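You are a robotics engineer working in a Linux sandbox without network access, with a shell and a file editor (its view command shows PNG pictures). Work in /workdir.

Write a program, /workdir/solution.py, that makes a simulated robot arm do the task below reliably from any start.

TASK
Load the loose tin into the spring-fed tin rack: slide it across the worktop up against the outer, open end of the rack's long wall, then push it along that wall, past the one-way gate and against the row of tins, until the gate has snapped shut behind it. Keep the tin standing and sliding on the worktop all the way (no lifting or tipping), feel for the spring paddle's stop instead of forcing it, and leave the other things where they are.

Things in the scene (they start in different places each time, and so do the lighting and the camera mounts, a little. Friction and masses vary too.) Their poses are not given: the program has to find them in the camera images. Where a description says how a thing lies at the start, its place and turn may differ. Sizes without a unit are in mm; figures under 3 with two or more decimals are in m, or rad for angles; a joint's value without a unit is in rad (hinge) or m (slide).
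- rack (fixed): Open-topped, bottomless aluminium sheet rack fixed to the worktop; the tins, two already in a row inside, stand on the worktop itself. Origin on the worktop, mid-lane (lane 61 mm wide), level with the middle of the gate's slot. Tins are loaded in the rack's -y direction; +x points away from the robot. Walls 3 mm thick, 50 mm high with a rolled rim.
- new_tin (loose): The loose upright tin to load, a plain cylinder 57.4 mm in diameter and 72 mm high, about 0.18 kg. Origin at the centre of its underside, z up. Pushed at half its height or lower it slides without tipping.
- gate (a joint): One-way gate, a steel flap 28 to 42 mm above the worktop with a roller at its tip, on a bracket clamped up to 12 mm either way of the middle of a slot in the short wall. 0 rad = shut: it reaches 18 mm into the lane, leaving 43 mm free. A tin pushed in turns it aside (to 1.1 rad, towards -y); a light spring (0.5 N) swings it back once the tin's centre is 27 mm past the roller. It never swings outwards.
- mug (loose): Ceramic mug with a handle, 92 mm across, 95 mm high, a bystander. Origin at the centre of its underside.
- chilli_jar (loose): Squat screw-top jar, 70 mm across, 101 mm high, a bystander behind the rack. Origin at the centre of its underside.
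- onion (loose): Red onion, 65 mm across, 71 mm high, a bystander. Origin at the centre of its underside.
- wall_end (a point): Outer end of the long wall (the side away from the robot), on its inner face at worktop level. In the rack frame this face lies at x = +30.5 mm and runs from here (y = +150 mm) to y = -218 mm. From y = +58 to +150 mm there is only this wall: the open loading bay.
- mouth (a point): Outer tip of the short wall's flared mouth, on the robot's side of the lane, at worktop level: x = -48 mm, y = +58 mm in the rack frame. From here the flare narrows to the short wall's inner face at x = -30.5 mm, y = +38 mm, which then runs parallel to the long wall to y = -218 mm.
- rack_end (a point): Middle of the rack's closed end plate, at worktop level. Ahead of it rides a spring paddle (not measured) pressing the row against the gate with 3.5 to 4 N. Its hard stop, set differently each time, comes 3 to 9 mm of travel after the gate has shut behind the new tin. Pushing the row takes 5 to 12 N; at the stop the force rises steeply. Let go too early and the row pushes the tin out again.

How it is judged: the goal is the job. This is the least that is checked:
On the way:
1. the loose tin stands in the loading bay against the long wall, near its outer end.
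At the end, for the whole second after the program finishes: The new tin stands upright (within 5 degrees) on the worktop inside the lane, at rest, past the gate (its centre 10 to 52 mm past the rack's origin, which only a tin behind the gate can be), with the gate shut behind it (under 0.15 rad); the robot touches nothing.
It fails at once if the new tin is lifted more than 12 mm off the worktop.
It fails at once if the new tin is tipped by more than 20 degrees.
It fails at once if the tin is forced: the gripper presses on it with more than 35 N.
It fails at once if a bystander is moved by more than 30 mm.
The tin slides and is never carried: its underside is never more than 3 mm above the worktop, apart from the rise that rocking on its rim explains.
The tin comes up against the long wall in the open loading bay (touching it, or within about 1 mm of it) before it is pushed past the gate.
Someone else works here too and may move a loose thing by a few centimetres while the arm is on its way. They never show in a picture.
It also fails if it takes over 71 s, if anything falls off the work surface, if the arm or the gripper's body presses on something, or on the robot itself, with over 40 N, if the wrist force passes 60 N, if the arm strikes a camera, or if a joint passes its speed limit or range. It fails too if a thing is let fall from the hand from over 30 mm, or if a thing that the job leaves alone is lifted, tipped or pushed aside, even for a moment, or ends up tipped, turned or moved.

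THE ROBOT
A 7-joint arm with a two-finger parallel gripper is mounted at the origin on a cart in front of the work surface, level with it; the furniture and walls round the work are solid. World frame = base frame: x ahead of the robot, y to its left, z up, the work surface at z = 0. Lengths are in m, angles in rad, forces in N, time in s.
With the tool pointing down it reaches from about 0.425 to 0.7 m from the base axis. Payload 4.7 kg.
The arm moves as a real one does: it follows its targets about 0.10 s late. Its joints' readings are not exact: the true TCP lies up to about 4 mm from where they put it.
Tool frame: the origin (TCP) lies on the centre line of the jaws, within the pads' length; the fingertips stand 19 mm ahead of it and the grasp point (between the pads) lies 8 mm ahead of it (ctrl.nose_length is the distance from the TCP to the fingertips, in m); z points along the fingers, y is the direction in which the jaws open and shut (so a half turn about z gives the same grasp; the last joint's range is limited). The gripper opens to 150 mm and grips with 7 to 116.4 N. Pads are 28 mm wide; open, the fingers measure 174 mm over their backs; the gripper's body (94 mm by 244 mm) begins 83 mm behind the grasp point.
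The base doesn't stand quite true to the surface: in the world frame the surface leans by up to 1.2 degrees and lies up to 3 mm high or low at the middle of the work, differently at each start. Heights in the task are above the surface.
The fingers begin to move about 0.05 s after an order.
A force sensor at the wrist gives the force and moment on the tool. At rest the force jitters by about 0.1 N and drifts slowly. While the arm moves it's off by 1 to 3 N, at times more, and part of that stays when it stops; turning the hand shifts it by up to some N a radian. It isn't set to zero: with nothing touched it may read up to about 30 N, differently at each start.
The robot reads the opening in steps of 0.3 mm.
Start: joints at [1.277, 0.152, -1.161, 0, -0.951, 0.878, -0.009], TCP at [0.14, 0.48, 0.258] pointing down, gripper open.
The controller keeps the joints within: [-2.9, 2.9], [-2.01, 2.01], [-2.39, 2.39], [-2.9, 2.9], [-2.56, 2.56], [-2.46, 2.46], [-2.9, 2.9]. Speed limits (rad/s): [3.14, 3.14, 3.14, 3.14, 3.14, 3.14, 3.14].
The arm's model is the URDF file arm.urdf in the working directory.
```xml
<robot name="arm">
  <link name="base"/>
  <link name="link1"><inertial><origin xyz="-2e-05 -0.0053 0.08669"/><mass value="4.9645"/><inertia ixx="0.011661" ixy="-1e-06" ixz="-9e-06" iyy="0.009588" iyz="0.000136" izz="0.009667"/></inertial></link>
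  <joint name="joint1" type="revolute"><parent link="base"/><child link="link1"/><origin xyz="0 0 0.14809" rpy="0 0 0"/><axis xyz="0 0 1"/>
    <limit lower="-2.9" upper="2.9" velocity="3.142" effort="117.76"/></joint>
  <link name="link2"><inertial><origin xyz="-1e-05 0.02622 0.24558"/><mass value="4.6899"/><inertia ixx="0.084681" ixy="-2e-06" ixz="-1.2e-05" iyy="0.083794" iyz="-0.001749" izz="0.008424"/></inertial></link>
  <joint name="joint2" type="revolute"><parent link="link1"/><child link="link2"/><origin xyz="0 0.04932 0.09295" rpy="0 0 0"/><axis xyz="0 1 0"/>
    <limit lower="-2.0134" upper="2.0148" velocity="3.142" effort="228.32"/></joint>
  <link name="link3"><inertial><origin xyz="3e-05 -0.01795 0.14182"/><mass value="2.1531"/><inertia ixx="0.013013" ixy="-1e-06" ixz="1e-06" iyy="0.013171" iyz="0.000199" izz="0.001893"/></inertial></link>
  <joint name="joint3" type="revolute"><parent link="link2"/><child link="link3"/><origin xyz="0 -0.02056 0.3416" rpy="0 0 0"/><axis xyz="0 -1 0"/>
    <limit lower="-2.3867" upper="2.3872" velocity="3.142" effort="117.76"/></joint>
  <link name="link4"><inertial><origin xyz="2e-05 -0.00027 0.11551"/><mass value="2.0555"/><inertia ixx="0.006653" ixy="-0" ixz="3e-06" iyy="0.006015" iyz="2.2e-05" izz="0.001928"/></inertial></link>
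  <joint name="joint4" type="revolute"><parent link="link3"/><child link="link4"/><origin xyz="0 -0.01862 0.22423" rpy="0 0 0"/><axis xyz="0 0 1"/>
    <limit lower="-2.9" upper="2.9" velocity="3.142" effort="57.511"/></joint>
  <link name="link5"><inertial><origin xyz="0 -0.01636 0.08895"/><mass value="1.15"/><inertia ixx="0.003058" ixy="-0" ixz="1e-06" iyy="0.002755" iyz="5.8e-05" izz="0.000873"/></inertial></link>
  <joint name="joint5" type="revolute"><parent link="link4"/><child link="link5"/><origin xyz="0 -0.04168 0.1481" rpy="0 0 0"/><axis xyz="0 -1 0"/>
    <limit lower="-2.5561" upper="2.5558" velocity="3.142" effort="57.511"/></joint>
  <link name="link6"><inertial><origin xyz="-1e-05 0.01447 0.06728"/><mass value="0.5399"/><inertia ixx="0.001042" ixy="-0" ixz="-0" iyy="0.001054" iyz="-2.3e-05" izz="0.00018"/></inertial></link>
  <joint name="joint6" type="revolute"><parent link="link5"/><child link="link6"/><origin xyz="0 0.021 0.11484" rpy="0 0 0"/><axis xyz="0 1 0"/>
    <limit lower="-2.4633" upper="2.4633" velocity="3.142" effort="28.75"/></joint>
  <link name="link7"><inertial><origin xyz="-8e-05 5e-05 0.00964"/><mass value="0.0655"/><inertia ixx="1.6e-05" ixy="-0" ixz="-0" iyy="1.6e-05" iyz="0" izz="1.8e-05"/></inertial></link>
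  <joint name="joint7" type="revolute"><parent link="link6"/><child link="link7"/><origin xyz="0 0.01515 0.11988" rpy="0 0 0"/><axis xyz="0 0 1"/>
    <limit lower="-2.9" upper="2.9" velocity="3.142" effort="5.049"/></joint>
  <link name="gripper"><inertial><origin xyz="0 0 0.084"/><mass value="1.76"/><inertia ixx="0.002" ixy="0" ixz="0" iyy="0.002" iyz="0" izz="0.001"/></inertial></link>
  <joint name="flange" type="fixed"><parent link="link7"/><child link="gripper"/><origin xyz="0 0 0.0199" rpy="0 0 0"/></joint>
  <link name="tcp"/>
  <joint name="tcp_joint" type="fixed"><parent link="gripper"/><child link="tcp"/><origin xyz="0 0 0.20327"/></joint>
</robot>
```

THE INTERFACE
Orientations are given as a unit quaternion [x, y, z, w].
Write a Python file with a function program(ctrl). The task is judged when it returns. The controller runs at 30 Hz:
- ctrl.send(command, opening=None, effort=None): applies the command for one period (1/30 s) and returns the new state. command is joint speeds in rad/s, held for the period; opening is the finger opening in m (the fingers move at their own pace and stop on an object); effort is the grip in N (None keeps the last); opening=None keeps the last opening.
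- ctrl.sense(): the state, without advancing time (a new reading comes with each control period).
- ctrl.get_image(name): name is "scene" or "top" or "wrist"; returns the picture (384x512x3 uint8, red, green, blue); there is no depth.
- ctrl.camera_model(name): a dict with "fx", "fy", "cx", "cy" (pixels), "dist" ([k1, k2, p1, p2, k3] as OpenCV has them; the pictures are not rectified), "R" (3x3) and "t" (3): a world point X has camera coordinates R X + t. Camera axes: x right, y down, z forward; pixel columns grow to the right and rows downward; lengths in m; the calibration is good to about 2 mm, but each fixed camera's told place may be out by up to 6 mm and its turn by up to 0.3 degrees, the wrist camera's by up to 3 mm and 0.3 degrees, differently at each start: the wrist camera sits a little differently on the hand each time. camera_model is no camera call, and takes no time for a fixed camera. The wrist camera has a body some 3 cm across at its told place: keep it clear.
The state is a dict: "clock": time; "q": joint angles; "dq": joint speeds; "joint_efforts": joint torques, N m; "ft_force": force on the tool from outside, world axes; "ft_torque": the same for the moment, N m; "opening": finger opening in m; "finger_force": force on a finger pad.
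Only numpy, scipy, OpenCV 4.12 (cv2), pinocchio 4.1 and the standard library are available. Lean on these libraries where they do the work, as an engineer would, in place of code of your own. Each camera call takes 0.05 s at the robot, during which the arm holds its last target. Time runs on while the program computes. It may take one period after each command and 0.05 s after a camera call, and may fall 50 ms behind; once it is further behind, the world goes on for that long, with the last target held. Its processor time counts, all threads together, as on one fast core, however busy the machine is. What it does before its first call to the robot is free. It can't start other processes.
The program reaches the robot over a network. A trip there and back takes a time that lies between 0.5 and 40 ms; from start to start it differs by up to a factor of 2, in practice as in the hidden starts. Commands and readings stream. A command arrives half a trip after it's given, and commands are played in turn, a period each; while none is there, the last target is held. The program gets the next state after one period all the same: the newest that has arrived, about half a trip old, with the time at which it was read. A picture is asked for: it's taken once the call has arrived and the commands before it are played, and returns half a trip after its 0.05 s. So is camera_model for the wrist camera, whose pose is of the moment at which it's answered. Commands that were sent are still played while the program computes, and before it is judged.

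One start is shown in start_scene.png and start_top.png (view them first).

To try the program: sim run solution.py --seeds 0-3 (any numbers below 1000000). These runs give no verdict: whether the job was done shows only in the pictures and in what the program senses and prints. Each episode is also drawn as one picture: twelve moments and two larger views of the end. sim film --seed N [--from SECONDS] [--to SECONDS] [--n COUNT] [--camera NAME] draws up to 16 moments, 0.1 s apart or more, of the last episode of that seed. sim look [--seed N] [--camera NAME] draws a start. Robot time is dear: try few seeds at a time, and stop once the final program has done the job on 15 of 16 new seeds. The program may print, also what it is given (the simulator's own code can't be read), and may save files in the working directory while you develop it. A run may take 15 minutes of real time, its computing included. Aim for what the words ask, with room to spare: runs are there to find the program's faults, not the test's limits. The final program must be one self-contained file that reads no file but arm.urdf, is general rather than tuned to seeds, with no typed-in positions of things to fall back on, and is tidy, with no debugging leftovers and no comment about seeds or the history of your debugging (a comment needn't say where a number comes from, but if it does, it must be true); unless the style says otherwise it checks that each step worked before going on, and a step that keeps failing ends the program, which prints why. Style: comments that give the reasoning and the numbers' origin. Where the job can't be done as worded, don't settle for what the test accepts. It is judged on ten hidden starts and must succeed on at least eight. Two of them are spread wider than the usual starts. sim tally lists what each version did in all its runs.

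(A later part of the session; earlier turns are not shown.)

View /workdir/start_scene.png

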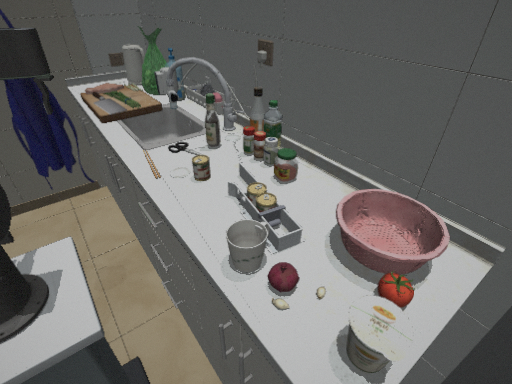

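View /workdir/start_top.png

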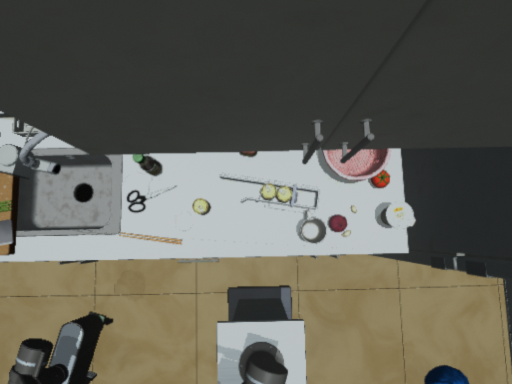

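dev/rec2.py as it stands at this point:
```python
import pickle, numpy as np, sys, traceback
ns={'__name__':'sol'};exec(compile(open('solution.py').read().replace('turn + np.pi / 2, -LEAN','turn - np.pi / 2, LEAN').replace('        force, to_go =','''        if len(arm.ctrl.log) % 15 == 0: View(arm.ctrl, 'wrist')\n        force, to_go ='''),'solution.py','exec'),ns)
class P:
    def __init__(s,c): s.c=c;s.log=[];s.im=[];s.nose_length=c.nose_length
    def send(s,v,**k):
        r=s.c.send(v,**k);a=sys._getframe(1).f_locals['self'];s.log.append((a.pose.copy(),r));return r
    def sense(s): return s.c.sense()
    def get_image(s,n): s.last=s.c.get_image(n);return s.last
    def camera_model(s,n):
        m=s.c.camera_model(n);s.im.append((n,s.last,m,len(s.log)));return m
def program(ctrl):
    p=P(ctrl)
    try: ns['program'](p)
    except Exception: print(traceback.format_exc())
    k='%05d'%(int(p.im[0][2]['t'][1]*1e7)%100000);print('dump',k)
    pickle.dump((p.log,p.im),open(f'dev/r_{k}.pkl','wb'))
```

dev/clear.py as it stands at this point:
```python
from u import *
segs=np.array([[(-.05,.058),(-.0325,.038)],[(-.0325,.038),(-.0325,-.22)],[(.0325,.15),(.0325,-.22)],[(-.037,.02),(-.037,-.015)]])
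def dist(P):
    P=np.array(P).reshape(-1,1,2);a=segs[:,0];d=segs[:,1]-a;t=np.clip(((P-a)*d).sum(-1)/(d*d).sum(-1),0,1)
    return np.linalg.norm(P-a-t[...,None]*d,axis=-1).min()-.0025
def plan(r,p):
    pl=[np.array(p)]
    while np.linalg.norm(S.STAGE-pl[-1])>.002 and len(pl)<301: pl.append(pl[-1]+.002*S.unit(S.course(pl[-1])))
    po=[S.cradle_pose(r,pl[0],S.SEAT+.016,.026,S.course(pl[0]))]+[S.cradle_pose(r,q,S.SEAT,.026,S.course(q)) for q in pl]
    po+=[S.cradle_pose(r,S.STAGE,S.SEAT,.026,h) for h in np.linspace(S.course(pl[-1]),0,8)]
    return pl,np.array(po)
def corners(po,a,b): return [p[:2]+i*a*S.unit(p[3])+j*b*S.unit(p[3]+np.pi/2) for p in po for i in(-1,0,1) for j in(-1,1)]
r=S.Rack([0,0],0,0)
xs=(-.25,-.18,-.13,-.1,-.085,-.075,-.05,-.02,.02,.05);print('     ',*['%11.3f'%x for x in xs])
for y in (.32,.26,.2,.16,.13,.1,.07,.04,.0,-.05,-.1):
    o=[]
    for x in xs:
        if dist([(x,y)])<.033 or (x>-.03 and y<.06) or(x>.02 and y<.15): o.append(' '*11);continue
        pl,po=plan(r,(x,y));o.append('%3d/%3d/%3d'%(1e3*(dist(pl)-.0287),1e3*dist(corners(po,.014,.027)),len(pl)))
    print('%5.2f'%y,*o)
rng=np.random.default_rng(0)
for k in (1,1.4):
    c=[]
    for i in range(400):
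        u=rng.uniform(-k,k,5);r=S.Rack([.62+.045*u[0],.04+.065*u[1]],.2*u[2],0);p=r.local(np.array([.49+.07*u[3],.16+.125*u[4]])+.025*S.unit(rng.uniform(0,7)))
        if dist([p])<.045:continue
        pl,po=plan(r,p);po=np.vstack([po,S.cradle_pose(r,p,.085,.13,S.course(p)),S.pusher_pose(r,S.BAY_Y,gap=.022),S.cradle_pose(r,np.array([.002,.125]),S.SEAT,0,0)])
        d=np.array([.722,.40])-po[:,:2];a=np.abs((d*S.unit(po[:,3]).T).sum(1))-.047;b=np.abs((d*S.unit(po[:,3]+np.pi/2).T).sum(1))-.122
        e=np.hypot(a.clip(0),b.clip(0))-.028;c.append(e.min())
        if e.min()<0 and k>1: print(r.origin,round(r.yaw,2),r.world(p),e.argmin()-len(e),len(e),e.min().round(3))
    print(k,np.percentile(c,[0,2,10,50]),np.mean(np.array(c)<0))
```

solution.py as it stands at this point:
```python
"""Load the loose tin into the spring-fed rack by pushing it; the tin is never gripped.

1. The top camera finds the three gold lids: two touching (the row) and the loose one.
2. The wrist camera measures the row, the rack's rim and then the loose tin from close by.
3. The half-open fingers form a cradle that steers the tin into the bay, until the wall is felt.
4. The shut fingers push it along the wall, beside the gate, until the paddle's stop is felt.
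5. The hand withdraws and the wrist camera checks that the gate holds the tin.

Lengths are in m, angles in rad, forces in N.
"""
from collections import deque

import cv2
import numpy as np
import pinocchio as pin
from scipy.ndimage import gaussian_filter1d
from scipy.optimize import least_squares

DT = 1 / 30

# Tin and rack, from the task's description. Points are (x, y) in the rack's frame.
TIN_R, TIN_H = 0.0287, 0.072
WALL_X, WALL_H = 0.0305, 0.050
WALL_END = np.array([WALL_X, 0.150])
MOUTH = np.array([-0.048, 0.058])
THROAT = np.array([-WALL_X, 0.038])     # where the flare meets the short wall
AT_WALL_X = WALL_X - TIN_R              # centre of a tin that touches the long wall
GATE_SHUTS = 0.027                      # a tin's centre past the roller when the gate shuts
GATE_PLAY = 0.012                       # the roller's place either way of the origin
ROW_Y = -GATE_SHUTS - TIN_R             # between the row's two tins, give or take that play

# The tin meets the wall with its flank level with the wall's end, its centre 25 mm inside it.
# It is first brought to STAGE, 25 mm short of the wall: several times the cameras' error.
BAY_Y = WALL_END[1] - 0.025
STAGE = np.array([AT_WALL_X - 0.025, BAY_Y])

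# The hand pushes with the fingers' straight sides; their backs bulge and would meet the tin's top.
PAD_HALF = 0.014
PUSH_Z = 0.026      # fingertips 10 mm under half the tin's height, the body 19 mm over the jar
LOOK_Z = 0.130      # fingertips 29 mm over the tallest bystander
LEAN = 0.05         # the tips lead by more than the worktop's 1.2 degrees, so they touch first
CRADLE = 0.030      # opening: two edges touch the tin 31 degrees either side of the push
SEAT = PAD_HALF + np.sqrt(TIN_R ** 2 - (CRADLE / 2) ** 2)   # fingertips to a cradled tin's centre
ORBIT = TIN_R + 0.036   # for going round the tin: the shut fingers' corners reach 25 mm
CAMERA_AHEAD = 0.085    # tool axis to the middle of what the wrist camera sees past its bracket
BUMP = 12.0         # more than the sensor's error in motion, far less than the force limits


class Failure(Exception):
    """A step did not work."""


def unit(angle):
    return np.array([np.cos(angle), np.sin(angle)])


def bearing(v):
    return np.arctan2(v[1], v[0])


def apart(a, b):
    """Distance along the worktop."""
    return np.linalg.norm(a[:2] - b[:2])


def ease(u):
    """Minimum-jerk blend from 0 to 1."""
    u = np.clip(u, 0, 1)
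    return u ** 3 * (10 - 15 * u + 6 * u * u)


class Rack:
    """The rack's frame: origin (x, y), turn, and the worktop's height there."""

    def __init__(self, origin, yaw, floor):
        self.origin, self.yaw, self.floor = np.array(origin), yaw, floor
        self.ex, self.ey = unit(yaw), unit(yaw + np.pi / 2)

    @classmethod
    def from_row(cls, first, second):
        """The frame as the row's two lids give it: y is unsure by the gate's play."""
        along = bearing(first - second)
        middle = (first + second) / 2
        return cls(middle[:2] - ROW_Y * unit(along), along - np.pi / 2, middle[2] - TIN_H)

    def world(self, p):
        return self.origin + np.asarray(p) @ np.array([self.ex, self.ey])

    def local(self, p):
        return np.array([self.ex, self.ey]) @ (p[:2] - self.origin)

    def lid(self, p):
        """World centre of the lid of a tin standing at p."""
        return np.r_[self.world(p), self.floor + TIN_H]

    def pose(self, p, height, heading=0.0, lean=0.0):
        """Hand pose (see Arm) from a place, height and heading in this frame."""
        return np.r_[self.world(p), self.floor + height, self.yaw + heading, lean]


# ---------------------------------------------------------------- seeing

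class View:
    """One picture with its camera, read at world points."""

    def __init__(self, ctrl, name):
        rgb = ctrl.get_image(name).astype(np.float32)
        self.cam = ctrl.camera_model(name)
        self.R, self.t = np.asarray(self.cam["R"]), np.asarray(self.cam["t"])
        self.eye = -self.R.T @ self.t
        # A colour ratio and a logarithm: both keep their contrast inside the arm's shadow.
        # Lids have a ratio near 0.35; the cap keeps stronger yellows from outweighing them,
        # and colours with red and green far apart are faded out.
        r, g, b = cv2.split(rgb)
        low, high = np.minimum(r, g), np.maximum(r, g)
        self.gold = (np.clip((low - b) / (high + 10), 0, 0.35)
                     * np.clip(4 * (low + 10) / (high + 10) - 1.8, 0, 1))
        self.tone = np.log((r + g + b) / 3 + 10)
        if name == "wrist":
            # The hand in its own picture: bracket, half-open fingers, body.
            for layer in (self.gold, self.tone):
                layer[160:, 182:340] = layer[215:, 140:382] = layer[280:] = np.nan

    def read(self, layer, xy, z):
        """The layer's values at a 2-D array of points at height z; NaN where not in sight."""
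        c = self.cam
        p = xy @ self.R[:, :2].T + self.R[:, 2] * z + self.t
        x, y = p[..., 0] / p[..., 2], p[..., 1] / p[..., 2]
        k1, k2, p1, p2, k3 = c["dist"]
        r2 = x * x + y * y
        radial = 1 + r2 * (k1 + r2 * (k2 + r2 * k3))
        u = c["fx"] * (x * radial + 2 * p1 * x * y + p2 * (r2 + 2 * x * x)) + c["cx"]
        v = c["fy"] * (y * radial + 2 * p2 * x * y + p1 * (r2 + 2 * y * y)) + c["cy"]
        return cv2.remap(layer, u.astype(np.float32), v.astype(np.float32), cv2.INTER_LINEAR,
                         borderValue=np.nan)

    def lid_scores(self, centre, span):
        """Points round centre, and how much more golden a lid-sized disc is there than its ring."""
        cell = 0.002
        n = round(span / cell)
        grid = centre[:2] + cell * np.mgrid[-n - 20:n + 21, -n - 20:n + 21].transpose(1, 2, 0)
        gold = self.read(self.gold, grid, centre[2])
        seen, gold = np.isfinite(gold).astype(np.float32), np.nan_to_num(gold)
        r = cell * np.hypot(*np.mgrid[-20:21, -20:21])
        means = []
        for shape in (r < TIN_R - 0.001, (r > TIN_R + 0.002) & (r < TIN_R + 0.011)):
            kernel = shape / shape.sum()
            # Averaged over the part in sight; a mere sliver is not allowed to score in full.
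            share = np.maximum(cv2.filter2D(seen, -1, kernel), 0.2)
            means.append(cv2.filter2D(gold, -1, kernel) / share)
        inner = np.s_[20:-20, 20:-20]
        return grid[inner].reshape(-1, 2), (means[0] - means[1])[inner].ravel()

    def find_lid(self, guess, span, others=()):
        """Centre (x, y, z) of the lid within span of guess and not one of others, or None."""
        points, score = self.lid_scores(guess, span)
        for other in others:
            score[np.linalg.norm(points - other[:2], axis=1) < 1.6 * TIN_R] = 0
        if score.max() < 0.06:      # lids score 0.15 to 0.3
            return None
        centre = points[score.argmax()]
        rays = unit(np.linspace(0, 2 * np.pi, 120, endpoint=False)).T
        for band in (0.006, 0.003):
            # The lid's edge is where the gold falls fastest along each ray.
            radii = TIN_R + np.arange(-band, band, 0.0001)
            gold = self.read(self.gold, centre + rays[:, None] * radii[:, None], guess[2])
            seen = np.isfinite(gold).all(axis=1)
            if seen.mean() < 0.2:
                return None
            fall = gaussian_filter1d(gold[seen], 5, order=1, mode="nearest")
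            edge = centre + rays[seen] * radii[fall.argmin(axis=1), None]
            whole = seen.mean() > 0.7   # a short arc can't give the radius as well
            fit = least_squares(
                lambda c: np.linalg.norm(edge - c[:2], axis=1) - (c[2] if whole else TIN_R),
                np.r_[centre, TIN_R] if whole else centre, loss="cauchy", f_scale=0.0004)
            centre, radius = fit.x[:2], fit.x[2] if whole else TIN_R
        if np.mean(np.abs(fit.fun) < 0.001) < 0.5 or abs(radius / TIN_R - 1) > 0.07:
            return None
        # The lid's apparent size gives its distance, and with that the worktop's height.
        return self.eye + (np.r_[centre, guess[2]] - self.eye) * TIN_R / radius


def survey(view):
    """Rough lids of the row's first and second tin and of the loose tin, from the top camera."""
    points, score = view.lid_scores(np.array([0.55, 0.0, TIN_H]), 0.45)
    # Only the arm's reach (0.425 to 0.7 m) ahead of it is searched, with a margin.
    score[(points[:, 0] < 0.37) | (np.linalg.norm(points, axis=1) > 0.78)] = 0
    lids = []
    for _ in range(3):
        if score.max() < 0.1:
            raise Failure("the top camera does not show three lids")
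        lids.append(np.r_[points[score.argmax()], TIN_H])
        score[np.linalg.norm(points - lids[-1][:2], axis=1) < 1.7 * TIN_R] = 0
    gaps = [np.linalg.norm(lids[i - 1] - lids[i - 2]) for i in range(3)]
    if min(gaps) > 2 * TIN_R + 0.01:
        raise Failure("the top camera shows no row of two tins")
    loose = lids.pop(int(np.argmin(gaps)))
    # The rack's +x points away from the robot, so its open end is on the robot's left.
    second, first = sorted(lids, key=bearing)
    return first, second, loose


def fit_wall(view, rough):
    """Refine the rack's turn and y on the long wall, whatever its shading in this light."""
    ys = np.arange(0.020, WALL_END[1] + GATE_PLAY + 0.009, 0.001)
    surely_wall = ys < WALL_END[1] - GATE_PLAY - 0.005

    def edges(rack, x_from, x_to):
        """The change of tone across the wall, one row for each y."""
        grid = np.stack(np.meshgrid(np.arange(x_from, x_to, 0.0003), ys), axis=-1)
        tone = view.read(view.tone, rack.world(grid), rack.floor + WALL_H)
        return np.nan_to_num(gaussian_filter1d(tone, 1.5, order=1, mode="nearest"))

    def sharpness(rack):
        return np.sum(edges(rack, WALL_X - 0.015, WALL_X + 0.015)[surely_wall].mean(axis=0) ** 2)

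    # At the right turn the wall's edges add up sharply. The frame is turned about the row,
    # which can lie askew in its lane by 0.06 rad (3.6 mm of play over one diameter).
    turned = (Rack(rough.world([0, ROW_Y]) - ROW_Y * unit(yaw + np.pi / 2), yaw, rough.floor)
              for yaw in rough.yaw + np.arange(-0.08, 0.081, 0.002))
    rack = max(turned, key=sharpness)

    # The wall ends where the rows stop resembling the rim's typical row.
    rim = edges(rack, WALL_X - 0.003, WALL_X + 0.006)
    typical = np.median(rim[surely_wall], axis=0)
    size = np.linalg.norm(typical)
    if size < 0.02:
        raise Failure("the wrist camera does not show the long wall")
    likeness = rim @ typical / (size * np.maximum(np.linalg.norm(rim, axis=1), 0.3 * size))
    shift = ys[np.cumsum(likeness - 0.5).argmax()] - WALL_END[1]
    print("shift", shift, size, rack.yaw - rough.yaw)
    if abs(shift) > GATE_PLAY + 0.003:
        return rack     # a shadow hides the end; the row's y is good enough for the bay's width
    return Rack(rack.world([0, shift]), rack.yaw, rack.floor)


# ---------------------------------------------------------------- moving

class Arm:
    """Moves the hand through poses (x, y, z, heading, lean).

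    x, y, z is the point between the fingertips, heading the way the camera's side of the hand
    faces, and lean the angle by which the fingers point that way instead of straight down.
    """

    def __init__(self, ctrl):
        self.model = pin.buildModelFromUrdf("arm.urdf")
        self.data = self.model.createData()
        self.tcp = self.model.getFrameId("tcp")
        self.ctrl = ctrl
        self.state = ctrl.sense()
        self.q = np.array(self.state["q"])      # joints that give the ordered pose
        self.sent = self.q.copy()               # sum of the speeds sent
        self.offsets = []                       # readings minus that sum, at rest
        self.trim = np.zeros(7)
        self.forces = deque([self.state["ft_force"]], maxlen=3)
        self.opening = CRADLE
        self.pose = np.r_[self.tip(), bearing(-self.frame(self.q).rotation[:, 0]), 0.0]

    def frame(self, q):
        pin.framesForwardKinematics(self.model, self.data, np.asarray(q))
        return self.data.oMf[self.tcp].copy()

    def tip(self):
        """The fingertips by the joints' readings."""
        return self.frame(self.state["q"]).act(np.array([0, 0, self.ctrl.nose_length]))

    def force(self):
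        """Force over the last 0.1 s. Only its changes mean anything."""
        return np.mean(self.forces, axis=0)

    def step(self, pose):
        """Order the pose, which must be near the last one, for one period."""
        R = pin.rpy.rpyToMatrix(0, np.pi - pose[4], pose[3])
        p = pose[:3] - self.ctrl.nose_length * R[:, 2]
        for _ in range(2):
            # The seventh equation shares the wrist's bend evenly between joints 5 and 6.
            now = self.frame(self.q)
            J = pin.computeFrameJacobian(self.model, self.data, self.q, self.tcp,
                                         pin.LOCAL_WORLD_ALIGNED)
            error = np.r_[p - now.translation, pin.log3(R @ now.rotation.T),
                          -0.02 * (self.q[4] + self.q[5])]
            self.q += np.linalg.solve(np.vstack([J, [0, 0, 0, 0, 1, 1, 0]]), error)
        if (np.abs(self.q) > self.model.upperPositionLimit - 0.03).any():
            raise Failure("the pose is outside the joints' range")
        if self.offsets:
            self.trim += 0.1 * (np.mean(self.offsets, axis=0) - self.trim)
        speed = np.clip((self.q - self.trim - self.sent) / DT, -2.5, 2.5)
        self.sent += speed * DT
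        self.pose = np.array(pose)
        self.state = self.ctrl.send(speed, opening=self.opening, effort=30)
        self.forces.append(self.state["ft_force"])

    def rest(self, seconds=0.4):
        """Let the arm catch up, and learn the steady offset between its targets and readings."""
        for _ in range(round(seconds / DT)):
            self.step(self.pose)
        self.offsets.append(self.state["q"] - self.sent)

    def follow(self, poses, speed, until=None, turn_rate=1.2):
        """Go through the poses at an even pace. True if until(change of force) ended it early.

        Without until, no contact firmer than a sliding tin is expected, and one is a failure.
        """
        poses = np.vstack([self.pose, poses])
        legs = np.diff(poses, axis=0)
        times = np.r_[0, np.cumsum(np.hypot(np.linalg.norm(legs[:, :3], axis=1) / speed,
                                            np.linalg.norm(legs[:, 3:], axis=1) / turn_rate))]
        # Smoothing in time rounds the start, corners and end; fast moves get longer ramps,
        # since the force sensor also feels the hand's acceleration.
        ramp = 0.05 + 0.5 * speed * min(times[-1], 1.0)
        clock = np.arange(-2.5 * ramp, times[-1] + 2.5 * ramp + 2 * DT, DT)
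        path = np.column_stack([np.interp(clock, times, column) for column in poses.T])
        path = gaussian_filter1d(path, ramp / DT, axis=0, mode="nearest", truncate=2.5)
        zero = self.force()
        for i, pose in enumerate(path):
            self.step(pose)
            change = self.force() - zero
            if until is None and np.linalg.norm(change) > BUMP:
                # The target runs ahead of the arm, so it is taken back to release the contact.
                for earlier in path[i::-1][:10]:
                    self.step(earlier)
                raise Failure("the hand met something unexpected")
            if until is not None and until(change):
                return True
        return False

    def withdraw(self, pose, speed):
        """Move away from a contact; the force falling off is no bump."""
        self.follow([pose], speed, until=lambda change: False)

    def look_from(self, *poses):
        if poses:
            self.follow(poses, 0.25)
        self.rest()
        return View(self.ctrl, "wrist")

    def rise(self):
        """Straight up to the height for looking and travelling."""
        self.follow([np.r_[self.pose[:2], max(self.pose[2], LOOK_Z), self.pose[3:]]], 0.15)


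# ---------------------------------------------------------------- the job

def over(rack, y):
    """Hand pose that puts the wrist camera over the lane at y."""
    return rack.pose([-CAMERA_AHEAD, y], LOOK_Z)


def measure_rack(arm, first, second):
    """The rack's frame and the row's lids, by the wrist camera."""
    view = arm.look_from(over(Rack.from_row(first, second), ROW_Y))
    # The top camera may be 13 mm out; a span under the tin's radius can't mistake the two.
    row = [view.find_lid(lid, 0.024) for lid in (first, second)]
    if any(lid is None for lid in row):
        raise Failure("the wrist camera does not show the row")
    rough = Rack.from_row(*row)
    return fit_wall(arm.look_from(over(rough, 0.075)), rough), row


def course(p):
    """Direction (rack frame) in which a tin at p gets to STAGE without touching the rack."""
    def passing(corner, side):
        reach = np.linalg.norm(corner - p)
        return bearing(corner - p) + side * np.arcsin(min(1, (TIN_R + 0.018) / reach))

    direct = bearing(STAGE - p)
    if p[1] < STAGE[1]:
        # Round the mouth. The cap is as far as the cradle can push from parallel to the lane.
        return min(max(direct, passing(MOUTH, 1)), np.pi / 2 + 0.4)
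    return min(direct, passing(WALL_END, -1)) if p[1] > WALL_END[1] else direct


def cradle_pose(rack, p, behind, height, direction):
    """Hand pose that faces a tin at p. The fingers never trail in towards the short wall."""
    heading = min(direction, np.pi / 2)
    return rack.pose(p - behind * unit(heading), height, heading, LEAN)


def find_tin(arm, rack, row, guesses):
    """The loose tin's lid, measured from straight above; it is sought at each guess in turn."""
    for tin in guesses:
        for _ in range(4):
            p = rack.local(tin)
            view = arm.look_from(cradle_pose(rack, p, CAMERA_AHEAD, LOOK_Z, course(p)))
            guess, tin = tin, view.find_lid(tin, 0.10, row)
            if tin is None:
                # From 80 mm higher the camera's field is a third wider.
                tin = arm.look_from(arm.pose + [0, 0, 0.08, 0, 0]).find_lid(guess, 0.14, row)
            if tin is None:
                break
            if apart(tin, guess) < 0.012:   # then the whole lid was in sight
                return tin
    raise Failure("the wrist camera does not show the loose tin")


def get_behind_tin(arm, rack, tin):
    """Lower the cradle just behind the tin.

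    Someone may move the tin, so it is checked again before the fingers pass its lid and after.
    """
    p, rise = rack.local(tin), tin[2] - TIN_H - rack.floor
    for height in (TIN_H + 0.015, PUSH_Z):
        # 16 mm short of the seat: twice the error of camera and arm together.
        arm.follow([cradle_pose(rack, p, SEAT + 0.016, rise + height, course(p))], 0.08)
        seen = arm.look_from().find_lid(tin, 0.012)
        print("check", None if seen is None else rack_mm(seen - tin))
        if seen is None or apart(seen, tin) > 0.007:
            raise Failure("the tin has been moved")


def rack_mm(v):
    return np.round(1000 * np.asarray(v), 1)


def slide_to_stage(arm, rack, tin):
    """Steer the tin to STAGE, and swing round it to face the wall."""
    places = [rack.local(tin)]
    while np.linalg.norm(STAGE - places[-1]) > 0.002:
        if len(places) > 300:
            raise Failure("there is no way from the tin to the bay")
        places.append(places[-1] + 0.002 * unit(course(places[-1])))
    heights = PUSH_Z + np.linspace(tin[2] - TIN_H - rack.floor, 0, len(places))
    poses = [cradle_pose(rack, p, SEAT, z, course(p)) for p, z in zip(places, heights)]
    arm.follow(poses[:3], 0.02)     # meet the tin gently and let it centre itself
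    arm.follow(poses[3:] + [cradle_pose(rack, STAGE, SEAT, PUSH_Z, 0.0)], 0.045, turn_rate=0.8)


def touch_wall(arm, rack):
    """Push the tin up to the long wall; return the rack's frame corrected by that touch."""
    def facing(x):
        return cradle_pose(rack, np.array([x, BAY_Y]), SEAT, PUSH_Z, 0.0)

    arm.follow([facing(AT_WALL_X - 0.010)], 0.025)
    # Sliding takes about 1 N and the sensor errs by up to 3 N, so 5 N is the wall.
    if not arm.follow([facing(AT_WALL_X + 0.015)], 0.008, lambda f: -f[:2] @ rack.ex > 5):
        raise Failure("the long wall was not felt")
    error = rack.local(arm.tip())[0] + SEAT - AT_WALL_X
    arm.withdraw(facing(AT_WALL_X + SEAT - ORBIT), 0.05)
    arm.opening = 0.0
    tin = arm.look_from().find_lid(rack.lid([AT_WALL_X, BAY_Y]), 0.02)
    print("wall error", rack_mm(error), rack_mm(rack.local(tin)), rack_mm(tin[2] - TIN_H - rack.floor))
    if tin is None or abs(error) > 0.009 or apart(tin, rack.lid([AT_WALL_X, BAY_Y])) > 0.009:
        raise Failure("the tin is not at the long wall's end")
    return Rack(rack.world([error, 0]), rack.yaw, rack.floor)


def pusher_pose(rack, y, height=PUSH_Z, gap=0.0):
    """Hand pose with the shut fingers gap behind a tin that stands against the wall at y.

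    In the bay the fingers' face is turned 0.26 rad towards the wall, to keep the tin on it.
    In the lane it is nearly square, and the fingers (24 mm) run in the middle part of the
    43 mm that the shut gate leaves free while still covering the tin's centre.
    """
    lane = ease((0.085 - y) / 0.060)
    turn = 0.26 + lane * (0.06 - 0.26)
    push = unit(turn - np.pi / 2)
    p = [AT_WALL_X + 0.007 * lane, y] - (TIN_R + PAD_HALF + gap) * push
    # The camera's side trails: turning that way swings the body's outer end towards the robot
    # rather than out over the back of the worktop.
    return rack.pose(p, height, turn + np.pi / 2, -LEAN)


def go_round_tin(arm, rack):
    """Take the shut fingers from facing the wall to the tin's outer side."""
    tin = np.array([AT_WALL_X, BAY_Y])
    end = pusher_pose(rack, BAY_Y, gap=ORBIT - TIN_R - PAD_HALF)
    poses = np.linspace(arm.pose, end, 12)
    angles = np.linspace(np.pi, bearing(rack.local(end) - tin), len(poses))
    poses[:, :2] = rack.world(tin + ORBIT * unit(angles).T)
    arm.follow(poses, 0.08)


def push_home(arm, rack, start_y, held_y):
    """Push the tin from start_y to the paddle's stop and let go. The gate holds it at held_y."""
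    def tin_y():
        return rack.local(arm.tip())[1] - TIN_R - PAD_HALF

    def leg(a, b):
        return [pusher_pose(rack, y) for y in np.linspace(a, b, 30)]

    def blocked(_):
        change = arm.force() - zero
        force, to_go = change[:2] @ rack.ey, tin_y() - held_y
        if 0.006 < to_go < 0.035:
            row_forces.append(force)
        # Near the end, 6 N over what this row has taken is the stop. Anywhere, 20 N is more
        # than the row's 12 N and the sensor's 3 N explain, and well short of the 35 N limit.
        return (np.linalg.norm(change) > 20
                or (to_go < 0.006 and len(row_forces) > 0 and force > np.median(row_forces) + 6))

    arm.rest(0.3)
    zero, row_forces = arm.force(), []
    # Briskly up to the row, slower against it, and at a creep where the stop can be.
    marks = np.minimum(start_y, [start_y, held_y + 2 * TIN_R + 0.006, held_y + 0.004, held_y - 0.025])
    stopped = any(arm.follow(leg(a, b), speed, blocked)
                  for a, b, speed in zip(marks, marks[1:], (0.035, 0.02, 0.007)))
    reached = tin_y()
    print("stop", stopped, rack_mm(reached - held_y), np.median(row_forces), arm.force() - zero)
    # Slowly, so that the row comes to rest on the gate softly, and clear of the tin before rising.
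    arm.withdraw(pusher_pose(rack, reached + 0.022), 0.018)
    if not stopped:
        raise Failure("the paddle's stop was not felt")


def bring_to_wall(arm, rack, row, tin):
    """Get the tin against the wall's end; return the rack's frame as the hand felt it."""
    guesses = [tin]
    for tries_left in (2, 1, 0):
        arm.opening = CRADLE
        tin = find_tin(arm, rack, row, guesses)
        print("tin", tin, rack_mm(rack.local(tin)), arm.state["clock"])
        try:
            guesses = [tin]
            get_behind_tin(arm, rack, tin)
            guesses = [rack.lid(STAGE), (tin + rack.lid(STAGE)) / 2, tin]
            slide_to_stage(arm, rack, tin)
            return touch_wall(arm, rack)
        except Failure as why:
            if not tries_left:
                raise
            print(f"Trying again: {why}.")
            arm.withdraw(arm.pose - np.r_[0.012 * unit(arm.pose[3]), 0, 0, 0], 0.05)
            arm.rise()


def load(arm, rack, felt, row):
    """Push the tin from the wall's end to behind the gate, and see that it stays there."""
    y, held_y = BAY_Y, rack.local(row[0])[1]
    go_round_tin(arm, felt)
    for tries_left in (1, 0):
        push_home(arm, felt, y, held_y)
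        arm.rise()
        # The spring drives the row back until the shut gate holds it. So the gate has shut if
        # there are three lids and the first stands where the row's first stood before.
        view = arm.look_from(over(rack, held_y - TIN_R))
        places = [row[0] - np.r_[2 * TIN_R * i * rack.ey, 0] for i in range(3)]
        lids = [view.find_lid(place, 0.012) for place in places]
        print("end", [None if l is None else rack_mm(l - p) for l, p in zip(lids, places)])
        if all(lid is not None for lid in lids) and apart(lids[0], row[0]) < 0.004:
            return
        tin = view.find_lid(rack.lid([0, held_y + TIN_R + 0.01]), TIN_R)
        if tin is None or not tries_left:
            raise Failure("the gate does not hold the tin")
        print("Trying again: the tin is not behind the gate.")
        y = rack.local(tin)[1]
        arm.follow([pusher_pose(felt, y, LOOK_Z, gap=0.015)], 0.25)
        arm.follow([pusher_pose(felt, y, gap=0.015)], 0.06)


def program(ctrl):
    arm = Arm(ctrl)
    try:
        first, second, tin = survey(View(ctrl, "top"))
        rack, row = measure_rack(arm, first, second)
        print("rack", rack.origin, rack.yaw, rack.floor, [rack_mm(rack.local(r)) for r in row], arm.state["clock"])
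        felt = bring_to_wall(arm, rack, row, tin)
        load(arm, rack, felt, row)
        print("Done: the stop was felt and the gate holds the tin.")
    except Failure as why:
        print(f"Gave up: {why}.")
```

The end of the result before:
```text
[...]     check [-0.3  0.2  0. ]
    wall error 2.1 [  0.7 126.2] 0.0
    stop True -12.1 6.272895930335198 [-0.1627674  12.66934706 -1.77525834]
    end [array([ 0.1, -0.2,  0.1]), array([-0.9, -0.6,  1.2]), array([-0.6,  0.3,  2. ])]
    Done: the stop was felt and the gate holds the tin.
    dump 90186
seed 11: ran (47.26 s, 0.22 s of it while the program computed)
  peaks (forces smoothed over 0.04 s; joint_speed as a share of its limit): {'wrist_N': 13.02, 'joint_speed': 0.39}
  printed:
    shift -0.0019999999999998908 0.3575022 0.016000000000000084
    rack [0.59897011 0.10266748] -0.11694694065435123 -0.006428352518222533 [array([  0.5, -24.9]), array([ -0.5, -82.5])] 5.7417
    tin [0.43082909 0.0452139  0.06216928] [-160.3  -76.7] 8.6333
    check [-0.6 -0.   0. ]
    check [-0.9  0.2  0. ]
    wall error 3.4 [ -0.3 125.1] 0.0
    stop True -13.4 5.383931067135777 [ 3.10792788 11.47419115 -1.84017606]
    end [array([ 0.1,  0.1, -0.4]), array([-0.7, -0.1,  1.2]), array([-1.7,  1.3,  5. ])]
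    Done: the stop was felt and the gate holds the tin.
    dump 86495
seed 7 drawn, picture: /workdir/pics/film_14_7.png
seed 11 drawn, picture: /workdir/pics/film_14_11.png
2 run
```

```bash
cd /workdir; python3 -c "
from dev.u import *
o=[]
for k,r in (('90186',S.Rack([ 0.65295885,-0.00129848],0.155879,-.00025)),('86495',S.Rack([0.59897011,0.10266748],-0.116947,-.0064))):
    log,ims=pickle.load(open(f'dev/r_{k}.pkl','rb'));g=[]
    for n,im,c,i in ims[1:]:
        p,s=log[i-1]
        if p[3]-r.yaw>-1.2: continue
        tip=fk(s['q']).act(np.array([0,0,.019]));l=V(im,c).find_lid(np.r_[tip[:2]+.0427*S.unit(p[3]),r.floor+.072],.008)
        print(s['clock'],(r.local(tip)*1e3).round(1),None if l is None else (r.local(l)*1e3).round(1),s['ft_force'].round(1));g.append(im[:260,100:420])
    o+=g[1:7]+g[7::2][:6]
cv2.imwrite('dev/m2.png',tile(o,6)[...,::-1])
"
```

View /workdir/dev/m2.png

```text
22.6583 [-12.3 187.1] None [ 1.3 -6.4  0.4]
23.225 [ -7.8 168.3] [  3.  124.2] [ 1.4 -6.   1. ]
23.7917 [ -6.2 150.9] [  2.1 108.7] [ 0.9 -6.6  0.2]
24.3583 [ -7.6 133.2] [ 2.8 91.4] [ 1.2 -7.   1. ]
24.925 [ -7.  115.7] [ 2.7 73.4] [ 1.2 -6.4  0.1]
25.4917 [-1.7 99.6] [ 3.4 57.3] [ 0.9 -6.7  0.9]
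26.0583 [ 4.7 88.7] [ 2.7 47.6] [ 0.7 -6.5  0.9]
26.625 [ 6.  84.2] [ 2.9 41.8] [ 1.1 -6.5  1.8]
27.1917 [10.2 75.8] [ 3.  35.2] [ 0.2 -2.7  0.1]
27.7583 [11.  65.9] [ 0.5 26.3] [ 1.  -0.6 -0.1]
28.325 [10.9 55.8] [ 0.5 16.1] [ 1.9 -0.5 -0.5]
28.8917 [10.7 45.7] [0.5 6.1] [ 1.3 -0.5 -0.7]
29.4583 [11.  35.5] [ 0.7 -4.3] [ 2.5 -0.1 -0.8]
30.025 [10.7 30.4] [ 0.4 -8.1] [ 1.4 -1.5 -1. ]
30.5917 [10.7 27.6] [  0.5 -11.3] [ 1.8 -1.5 -1.3]
31.1583 [10.8 24. ] [  0.5 -14.9] [ 1.5 -1.3 -1.1]
31.725 [10.8 20.5] [  0.5 -18.5] [ 1.4 -1.5 -1.2]
32.2917 [10.5 16.9] [  0.4 -22.1] [ 1.5 -1.4 -1.2]
32.8583 [ 8.7 14.2] [ -0.5 -24.4] [ 0.9  1.4 -1.5]
33.425 [ 9.5 13.8] [ -0.  -24.5] [ 1.1  5.6 -1.2]
28.1167 [-11.1 187.7] [  1.7 128.9] [-5.6  4.3 -3.8]
28.6833 [ -9.8 177.1] [  1.9 126.4] [-5.2  3.7 -4.1]
29.25 [ -6.2 160.4] [  1.8 120.8] [-5.1  4.5 -3.9]
29.8167 [ -7.2 145. ] [  2.1 105.2] [-5.2  5.5 -3.4]
30.3917 [ -6.2 126. ] [ 1.9 86.4] [-5.   5.3 -3.4]
30.9667 [ -5.5 112.8] [ 2.9 72.6] [-6.2  5.2 -3.2]
31.5333 [ 4.  92.2] [ 3.  51.9] [-6.1  5.3 -3. ]
32.1 [ 9.6 78.3] [ 3.1 38.9] [-5.4  4.8 -3.6]
32.6667 [ 9.7 77.7] [ 2.8 37.8] [-5.3  3.9 -3.9]
33.2417 [ 7.3 72.1] [ 1.9 32.2] [-3.4  7.6 -5.6]
33.8083 [ 9.9 58.3] [-0.8 20.7] [-3.4  9.7 -6.2]
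34.375 [ 9.9 48.3] [-0.  10.6] [-3.1  9.2 -5.4]
34.9417 [10.1 38.6] [-0.4  1. ] [-2.6  9.9 -5.9]
35.5167 [10.  28.5] [ 0.7 -9.5] [-2.6  9.3 -6.2]
36.0917 [ 9.4 23.6] [  0.1 -13. ] [-3.4  8.8 -5.5]
36.6583 [ 9.3 20.9] [ -0.7 -16.1] [-3.4  8.7 -5.2]
37.225 [ 9.6 17.6] [ -0.7 -19.3] [-3.2  9.3 -5.1]
37.7917 [ 9.5 14.1] [ -0.7 -22.8] [-3.   9.  -5.3]
38.3667 [ 9.5 10.5] [ -0.6 -26.4] [-2.9  9.  -5.3]
38.9417 [9.5 7.2] [ -0.6 -29.6] [-3.   9.8 -4.7]
39.5083 [9.7 4.9] [ -0.5 -31.4] [-3.  13.1 -5.4]
```

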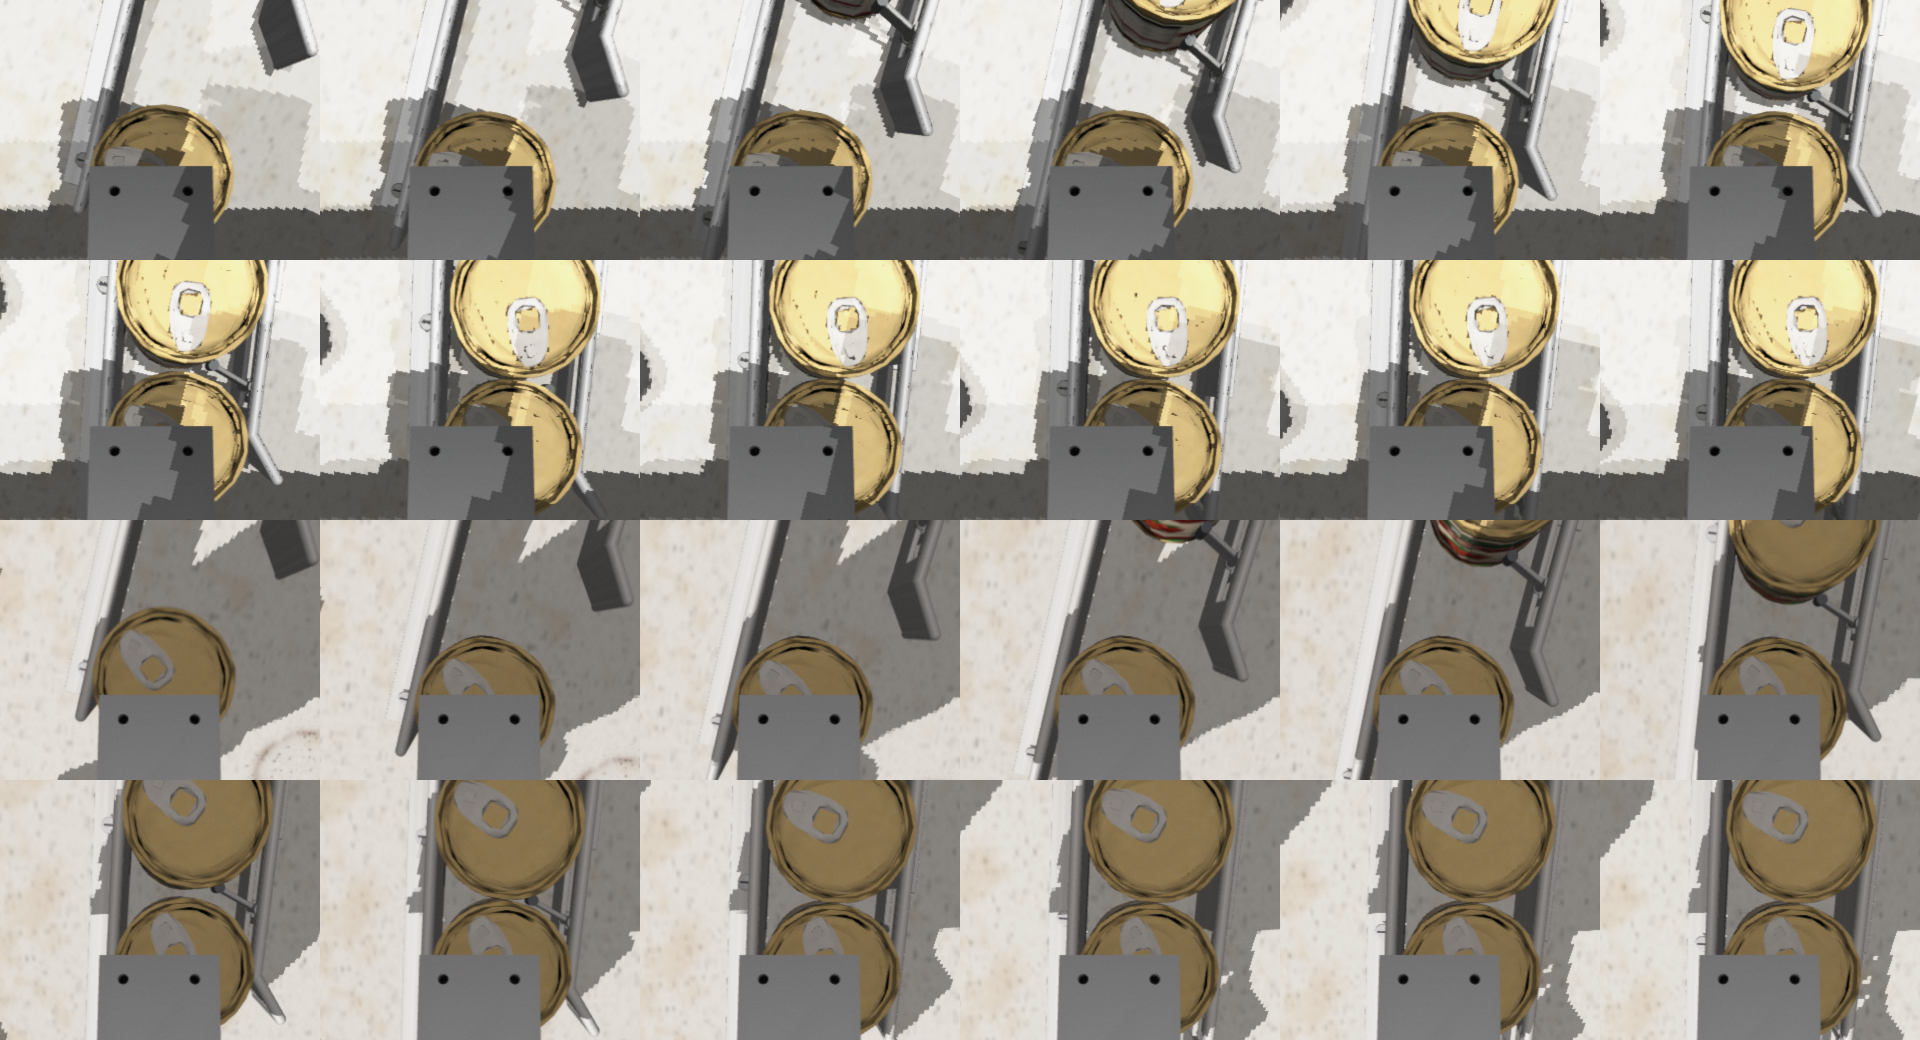

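```bash
cd /workdir; python3 - <<'E'
s=open('solution.py').read()
def rep(a,b):
    global s
    assert s.count(a)==1,(a,s.count(a)); s=s.replace(a,b)
def cut(a,b,new):
    global s
    i=s.index(a);j=s.index(b,i) if b else len(s)
    s=s[:i]+new+s[j:]
rep("ORBIT = TIN_R","GIVE = 0.003        # measured: pressing with 5 N, the readings run this far ahead of the tin\nORBIT = TIN_R")
rep("+ SEAT - AT_WALL_X\n","+ SEAT - GIVE - AT_WALL_X\n")
rep("[1] - TIN_R - PAD_HALF\n","[1] - TIN_R - PAD_HALF + GIVE\n")
rep("AT_WALL_X + 0.007 * lane","AT_WALL_X + 0.006 * lane")
rep("turned 0.26 rad","turned 0.18 rad");rep("0.26 + lane * (0.06 - 0.26)","0.18 + lane * (0.06 - 0.18)")
rep("reached + 0.022","reached + 0.020")
rep("held_y + 0.004, held_y - 0.025]","held_y + 0.003, held_y - 0.025]")
rep("# The seventh equation shares the wrist's bend evenly between joints 5 and 6.","# The seventh equation draws joint 5 towards half the elbow's bend, so that the two\n            # straighten together and the arm keeps its full reach.")
rep("-0.02 * (self.q[4] + self.q[5])","-0.01 * (self.q[4] - 0.5 * self.q[2])")
rep("[0, 0, 0, 0, 1, 1, 0]","[0, 0, -0.5, 0, 1, 0, 0]")
cut("        if (np.abs(self.q) >","        self.sent += speed",'''        if self.offsets:
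            self.trim += 0.1 * (np.mean(self.offsets, axis=0) - self.trim)
        speed = (self.q - self.trim - self.sent) / DT
        # Ordinary moves need under 1.5 rad/s; more than 2.5 means the arm is fully stretched.
        if np.abs(speed).max() > 2.5 or any(np.abs(self.q) > self.model.upperPositionLimit - 0.03):
            raise OutOfReach("the hand can't reach where it has to go")
''')
rep('''class Failure(Exception):
    """A step did not work."""
''','''class Failure(Exception):
    """A step did not work."""


class OutOfReach(Exception):
    """A pose the arm can't take; trying again would not help."""
''')
rep('''    except Failure as why:
        print(f"Gave''','''    except (Failure, OutOfReach) as why:
        print(f"Gave''')
rep('''def course(p):''','''def faces_wall(p):
    """Whether a tin at p, pushed along x, clears the mouth and meets the wall near its end."""
    return MOUTH[1] + TIN_R + 0.010 < p[1] < BAY_Y + 0.005


def staged(p):
    return faces_wall(p) and p[0] > STAGE[0] - 0.002


def course(p):''')
rep('''    if p[1] < STAGE[1]:
''','''    if faces_wall(p):
        # Any steeper, and the fingers would trail into the mouth.
        return 0.0 if staged(p) else min(direct, 0.55)
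    if p[1] < STAGE[1]:
''')
rep("while np.linalg.norm(STAGE - places[-1]) > 0.002:","while not staged(places[-1]):")
rep('''"""Steer the tin to STAGE, and swing round it to face the wall."""''','''"""Steer the tin to just short of the wall, ending square to it; return the tin's y."""''')
rep('''    arm.follow(poses[:3], 0.02)     # meet the tin gently and let it centre itself
    arm.follow(poses[3:] + [cradle_pose(rack, STAGE, SEAT, PUSH_Z, 0.0)], 0.045, turn_rate=0.8)
''','''    # The last turn is made about the tin's centre, so that the tin stays in the cradle.
    arrival = course(places[-2]) if len(places) > 1 else 0.0
    poses[-1:] = [cradle_pose(rack, places[-1], SEAT, PUSH_Z, h) for h in np.linspace(arrival, 0, 10)]
    arm.follow(poses[:3], 0.02)     # meet the tin gently and let it centre itself
    arm.follow(poses[3:], 0.045, turn_rate=0.8)
    return places[-1][1]
''')
cut("def touch_wall","def pusher_pose",s[s.index("def touch_wall"):s.index("def pusher_pose")].replace("(arm, rack)","(arm, rack, y)").replace("BAY_Y","y"))
cut("def go_round_tin","def push_home",'''def go_round_tin(arm, rack, y):
    """Take the shut fingers from facing the wall to 12 mm off the tin's outer side."""
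    tin = np.array([AT_WALL_X, y])
    end = pusher_pose(rack, y, gap=0.012)
    poses, u = np.linspace(arm.pose, end, 12), np.linspace(0, 1, 12)
    last = rack.local(end) - tin
    # The circle only tightens late, once the fingers' corners have turned past the tin.
    radii = ORBIT + u ** 4 * (np.linalg.norm(last) - ORBIT)
    poses[:, :2] = rack.world(tin + (radii * unit(np.pi + u * (bearing(last) - np.pi))).T)
    arm.follow(poses, 0.08)


''')
rep('''return the rack's frame as the hand felt it."""''','''return the rack's frame as felt, and the tin's y."""''')
rep('''            slide_to_stage(arm, rack, tin)
            return touch_wall(arm, rack)''','''            y = slide_to_stage(arm, rack, tin)
            return touch_wall(arm, rack, y), y''')
cut("def load","def program",'''def load(arm, rack, felt, row, y):
    """Push the tin from y along the wall to behind the gate, and see that it stays there."""
    held_y = rack.local(row[0])[1]
    go_round_tin(arm, felt, y)
    for tries_left in (1, 0):
        push_home(arm, felt, y, held_y)
        arm.rise()
        view, lids = arm.look_from(over(rack, held_y - TIN_R)), []
        for _ in range(3):
            lids.append(view.find_lid(rack.lid([0, held_y - TIN_R]), 0.13, lids))
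            if lids[-1] is None:
                raise Failure("the wrist camera does not show three tins at the rack")
        # The spring drives the row back until the shut gate holds it. So the gate has shut if
        # the outermost of the three stands where the outermost of the two stood before.
        y = max(rack.local(lid)[1] for lid in lids)
        print("end", [rack_mm(rack.local(l) - [0, held_y]) for l in lids])
        if y < held_y + 0.004:
            return
        if not tries_left:
            raise Failure("the gate does not hold the tin")
        print("Trying again: the tin is not behind the gate.")
        arm.follow([pusher_pose(felt, y, LOOK_Z, gap=0.012)], 0.25)
        arm.follow([pusher_pose(felt, y, gap=0.012)], 0.06)


''')
rep("felt = bring_to_wall","felt, y = bring_to_wall");rep("        load(arm, rack, felt, row)","        load(arm, rack, felt, row, y)")
open('solution.py','w').write(s)
r=open('dev/rec.py').read()
open('dev/fault1.py','w').write(r+'''
_f=ns['Arm'].follow;done=[]
def f(self,poses,speed,until=None,**k):
    if speed==0.02 and until and not done:
        done.append(1);_f(self,poses[:20],speed,until);return True
    return _f(self,poses,speed,until,**k)
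ns['Arm'].follow=f
''')
open('dev/fault2.py','w').write(r+'''
_f=ns['Arm'].follow;done=[]
def f(self,poses,speed,until=None,**k):
    if speed==0.045 and not done:
        done.append(1);n=len(poses)//2;_f(self,poses[:n],speed);self.opening=.09;self.rest(.6);return _f(self,poses[n:],speed)
    return _f(self,poses,speed,until,**k)
ns['Arm'].follow=f
''')
c=open('dev/clear.py').read().replace("np.linalg.norm(S.STAGE-pl[-1])>.002","not S.staged(pl[-1])").replace("r,S.STAGE,S.SEAT,.026,h) for h in np.linspace(S.course(pl[-1])","r,pl[-1],S.SEAT,.026,h) for h in np.linspace(S.course(pl[-2:][0])").replace("gap=.022","gap=.012").replace("S.cradle_pose(r,p,.085,.13,S.course(p))","S.cradle_pose(r,p,.075,.13,S.course(p))")
open('dev/clear.py','w').write(c)
E
python3 dev/clear.py; sim run dev/fault1.py --seeds 8; sim run dev/fault2.py --seeds 5;  sim run dev/rec2.py --seeds 9
```

```text
           -0.250      -0.180      -0.130      -0.100      -0.085      -0.075      -0.050      -0.020       0.020       0.050
 0.32  25/ 38/150  25/ 39/125  25/ 39/111  25/ 39/104  25/ 37/101  25/ 35/100  25/ 31/ 97  24/ 25/ 97  17/ 19/ 99  17/ 19/103
 0.26  26/ 38/132  25/ 38/104  25/ 39/ 86  26/ 40/ 77  26/ 41/ 73  26/ 40/ 71  25/ 33/ 68  23/ 25/ 67  17/ 19/ 70  17/ 19/ 77
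 0.20  25/ 37/120  26/ 38/ 87  24/ 37/ 66  25/ 38/ 54  25/ 38/ 49  26/ 40/ 45  25/ 38/ 39  23/ 25/ 37  16/ 19/ 44  15/ 19/ 58
 0.16  26/ 37/115  25/ 37/ 81  24/ 37/ 57  24/ 37/ 43  25/ 38/ 36  24/ 37/ 32  25/ 39/ 22  21/ 23/ 17                        
 0.13  25/ 37/114  25/ 37/ 79  25/ 37/ 54  25/ 37/ 39  26/ 37/ 31  24/ 37/ 27  25/ 37/ 14  21/  5/  2                        
 0.10  24/ 34/115  25/ 32/ 80  26/ 29/ 55  24/ 25/ 41  20/ 22/ 34  17/ 19/ 29  10/  6/ 16  20/ 13/  1                        
 0.07  25/ 29/117  23/ 24/ 84  16/ 17/ 60  14/ 16/ 48   5/  9/ 41                                                            
 0.04  22/ 23/122  14/ 16/ 90  14/ 16/ 69  13/ 16/ 62   8/ 12/ 59                                                            
 0.00  14/ 16/130  14/ 16/101  13/ 16/ 86  13/ 16/ 81  13/ 16/ 82   6/ 11/ 83                                                
-0.05  14/ 16/144  13/ 16/120  13/ 16/109  13/ 16/106  13/ 16/107  11/ 13/107                                                
-0.10  14/ 16/161  13/ 16/142  13/ 16/133  13/ 16/131  13/ 16/131  11/ 13/132                                                
1 [-0.0057  0.024   0.0422  0.0876] 0.002849002849002849
[0.6558 0.1185] 0.17 [0.4478 0.2427] -2 95 -0.007
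[0.6076 0.0768] -0.03 [0.587  0.3025] -61 61 -0.014
[0.5732 0.0003] 0.23 [0.6009 0.32  ] -3 122 -0.024
[0.6298 0.1273] 0.1 [0.488  0.2231] -2 67 -0.006
[ 0.5589 -0.0335] 0.03 [0.6089 0.2873] -3 117 -0.001
[0.6449 0.1306] 0.18 [0.4181 0.0332] -2 154 -0.008
[0.6592 0.1152] 0.23 [0.5453 0.1507] -2 65 -0.0
[0.6561 0.125 ] 0.16 [0.4636 0.0936] -2 119 -0.013
[0.6699 0.0086] 0.25 [0.5901 0.3367] -3 118 -0.011
[0.5666 0.0315] 0.06 [0.5695 0.3103] -3 91 -0.022
[0.5643 0.0689] -0.16 [0.5934 0.3388] -84 84 -0.028
1.4 [-0.028  -0.0072  0.015   0.0752] 0.034161490683229816
seed 8: ran (57.77 s, 0.28 s of it while the program computed)
  peaks (forces smoothed over 0.04 s; joint_speed as a share of its limit): {'wrist_N': 13.07, 'joint_speed': 0.4}; upsets: ['new_tin was moved 16 mm at 2.9 s']
  printed:
    shift 0.006000000000000116 0.3929925 0.01200000000000008
    rack [0.67605601 0.02067472] 0.08829214716015439 -0.0018027029338884976 [array([  0.3, -33. ]), array([ -0.3, -90.4])] 6.2333
    tin [0.56019803 0.06845093 0.06917007] [-111.2   57.8] 9.5583
    check [-0.7 -0.1  0. ]
    check [-0.9  0.2  0. ]
    wall error -2.1 [ -0.8 125.9] 0.0
    stop True 28.1 5.838925233959564 [-0.82143315  5.48501434  0.70010337]
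    end [array([-1.7, 95.8]), array([ -3.2, -57.4]), array([0.3, 0.1])]
    Trying again: the tin is not behind the gate.
    stop True -8.4 6.008794769858816 [-0.7135563  12.08438887  0.78303481]
    end [array([  -3.5, -113.6]), array([0.4, 0.2]), array([  0.3, -57.5])]
    Done: the stop was felt and the gate holds the tin.
    dump 40690
seed 8 drawn, picture: /workdir/pics/film_15_8.png
1 run
seed 5: ran (56.85 s, 0.28 s of it while the program computed)
  peaks (forces smoothed over 0.04 s; joint_speed as a share of its limit): {'wrist_N': 13.54, 'joint_speed': 0.33}
  printed:
    shift 0.001000000000000112 0.4153554 0.01200000000000008
    rack [0.64547469 0.01559475] -0.08794045315821612 -0.004255040688415271 [array([  0.3, -28. ]), array([ -0.3, -85.4])] 6.0583
    tin [0.48834653 0.19123117 0.06809761] [-171.9  161.2] 8.3083
    check [-0.4 -0.1  0. ]
    check [-0.5 -0.3  0. ]
    Trying again: the long wall was not felt.
    tin [0.56950925 0.16162561 0.06857431] [-88.5 138.8] 27.1417
    check [-0.4  0.   0. ]
    check [-0.3 -0.   0. ]
    wall error -5.6 [ -1.  124.1] 0.0
    stop True -3.6 4.99821834118469 [ 2.40484813 11.21659911 -3.83175231]
    end [array([  -1.2, -114.3]), array([ 0.2, -0.8]), array([  0.3, -58.4])]
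    Done: the stop was felt and the gate holds the tin.
    dump 06185
seed 5 drawn, picture: /workdir/pics/film_16_5.png
1 run
seed 9: ran (44.42 s, 0.21 s of it while the program computed)
  peaks (forces smoothed over 0.04 s; joint_speed as a share of its limit): {'wrist_N': 13.59, 'joint_speed': 0.42}; upsets: ['new_tin was moved 22 mm at 2.7 s']
  printed:
    shift -0.010999999999999899 0.3027906 0.01200000000000008
    rack [0.66976276 0.07242637] 0.11190331679371719 -0.002403948744244669 [array([  0.3, -15.9]), array([ -0.3, -73.5])] 5.9667
    tin [0.5359204  0.07951081 0.06928517] [-132.2   22. ] 9.8833
    check [-0.5  0.   0. ]
    check [-0.8 -0.1  0. ]
    wall error -3.7 [ -1.4 124. ] 0.0
    stop True -7.8 6.5998485765695545 [-1.16200275 12.77595527  0.74205364]
    end [array([  -0.5, -114.3]), array([0.2, 0. ]), array([ -1.4, -57.6])]
    Done: the stop was felt and the gate holds the tin.
    dump 31068
seed 9 drawn, picture: /workdir/pics/film_17_9.png
1 run
```

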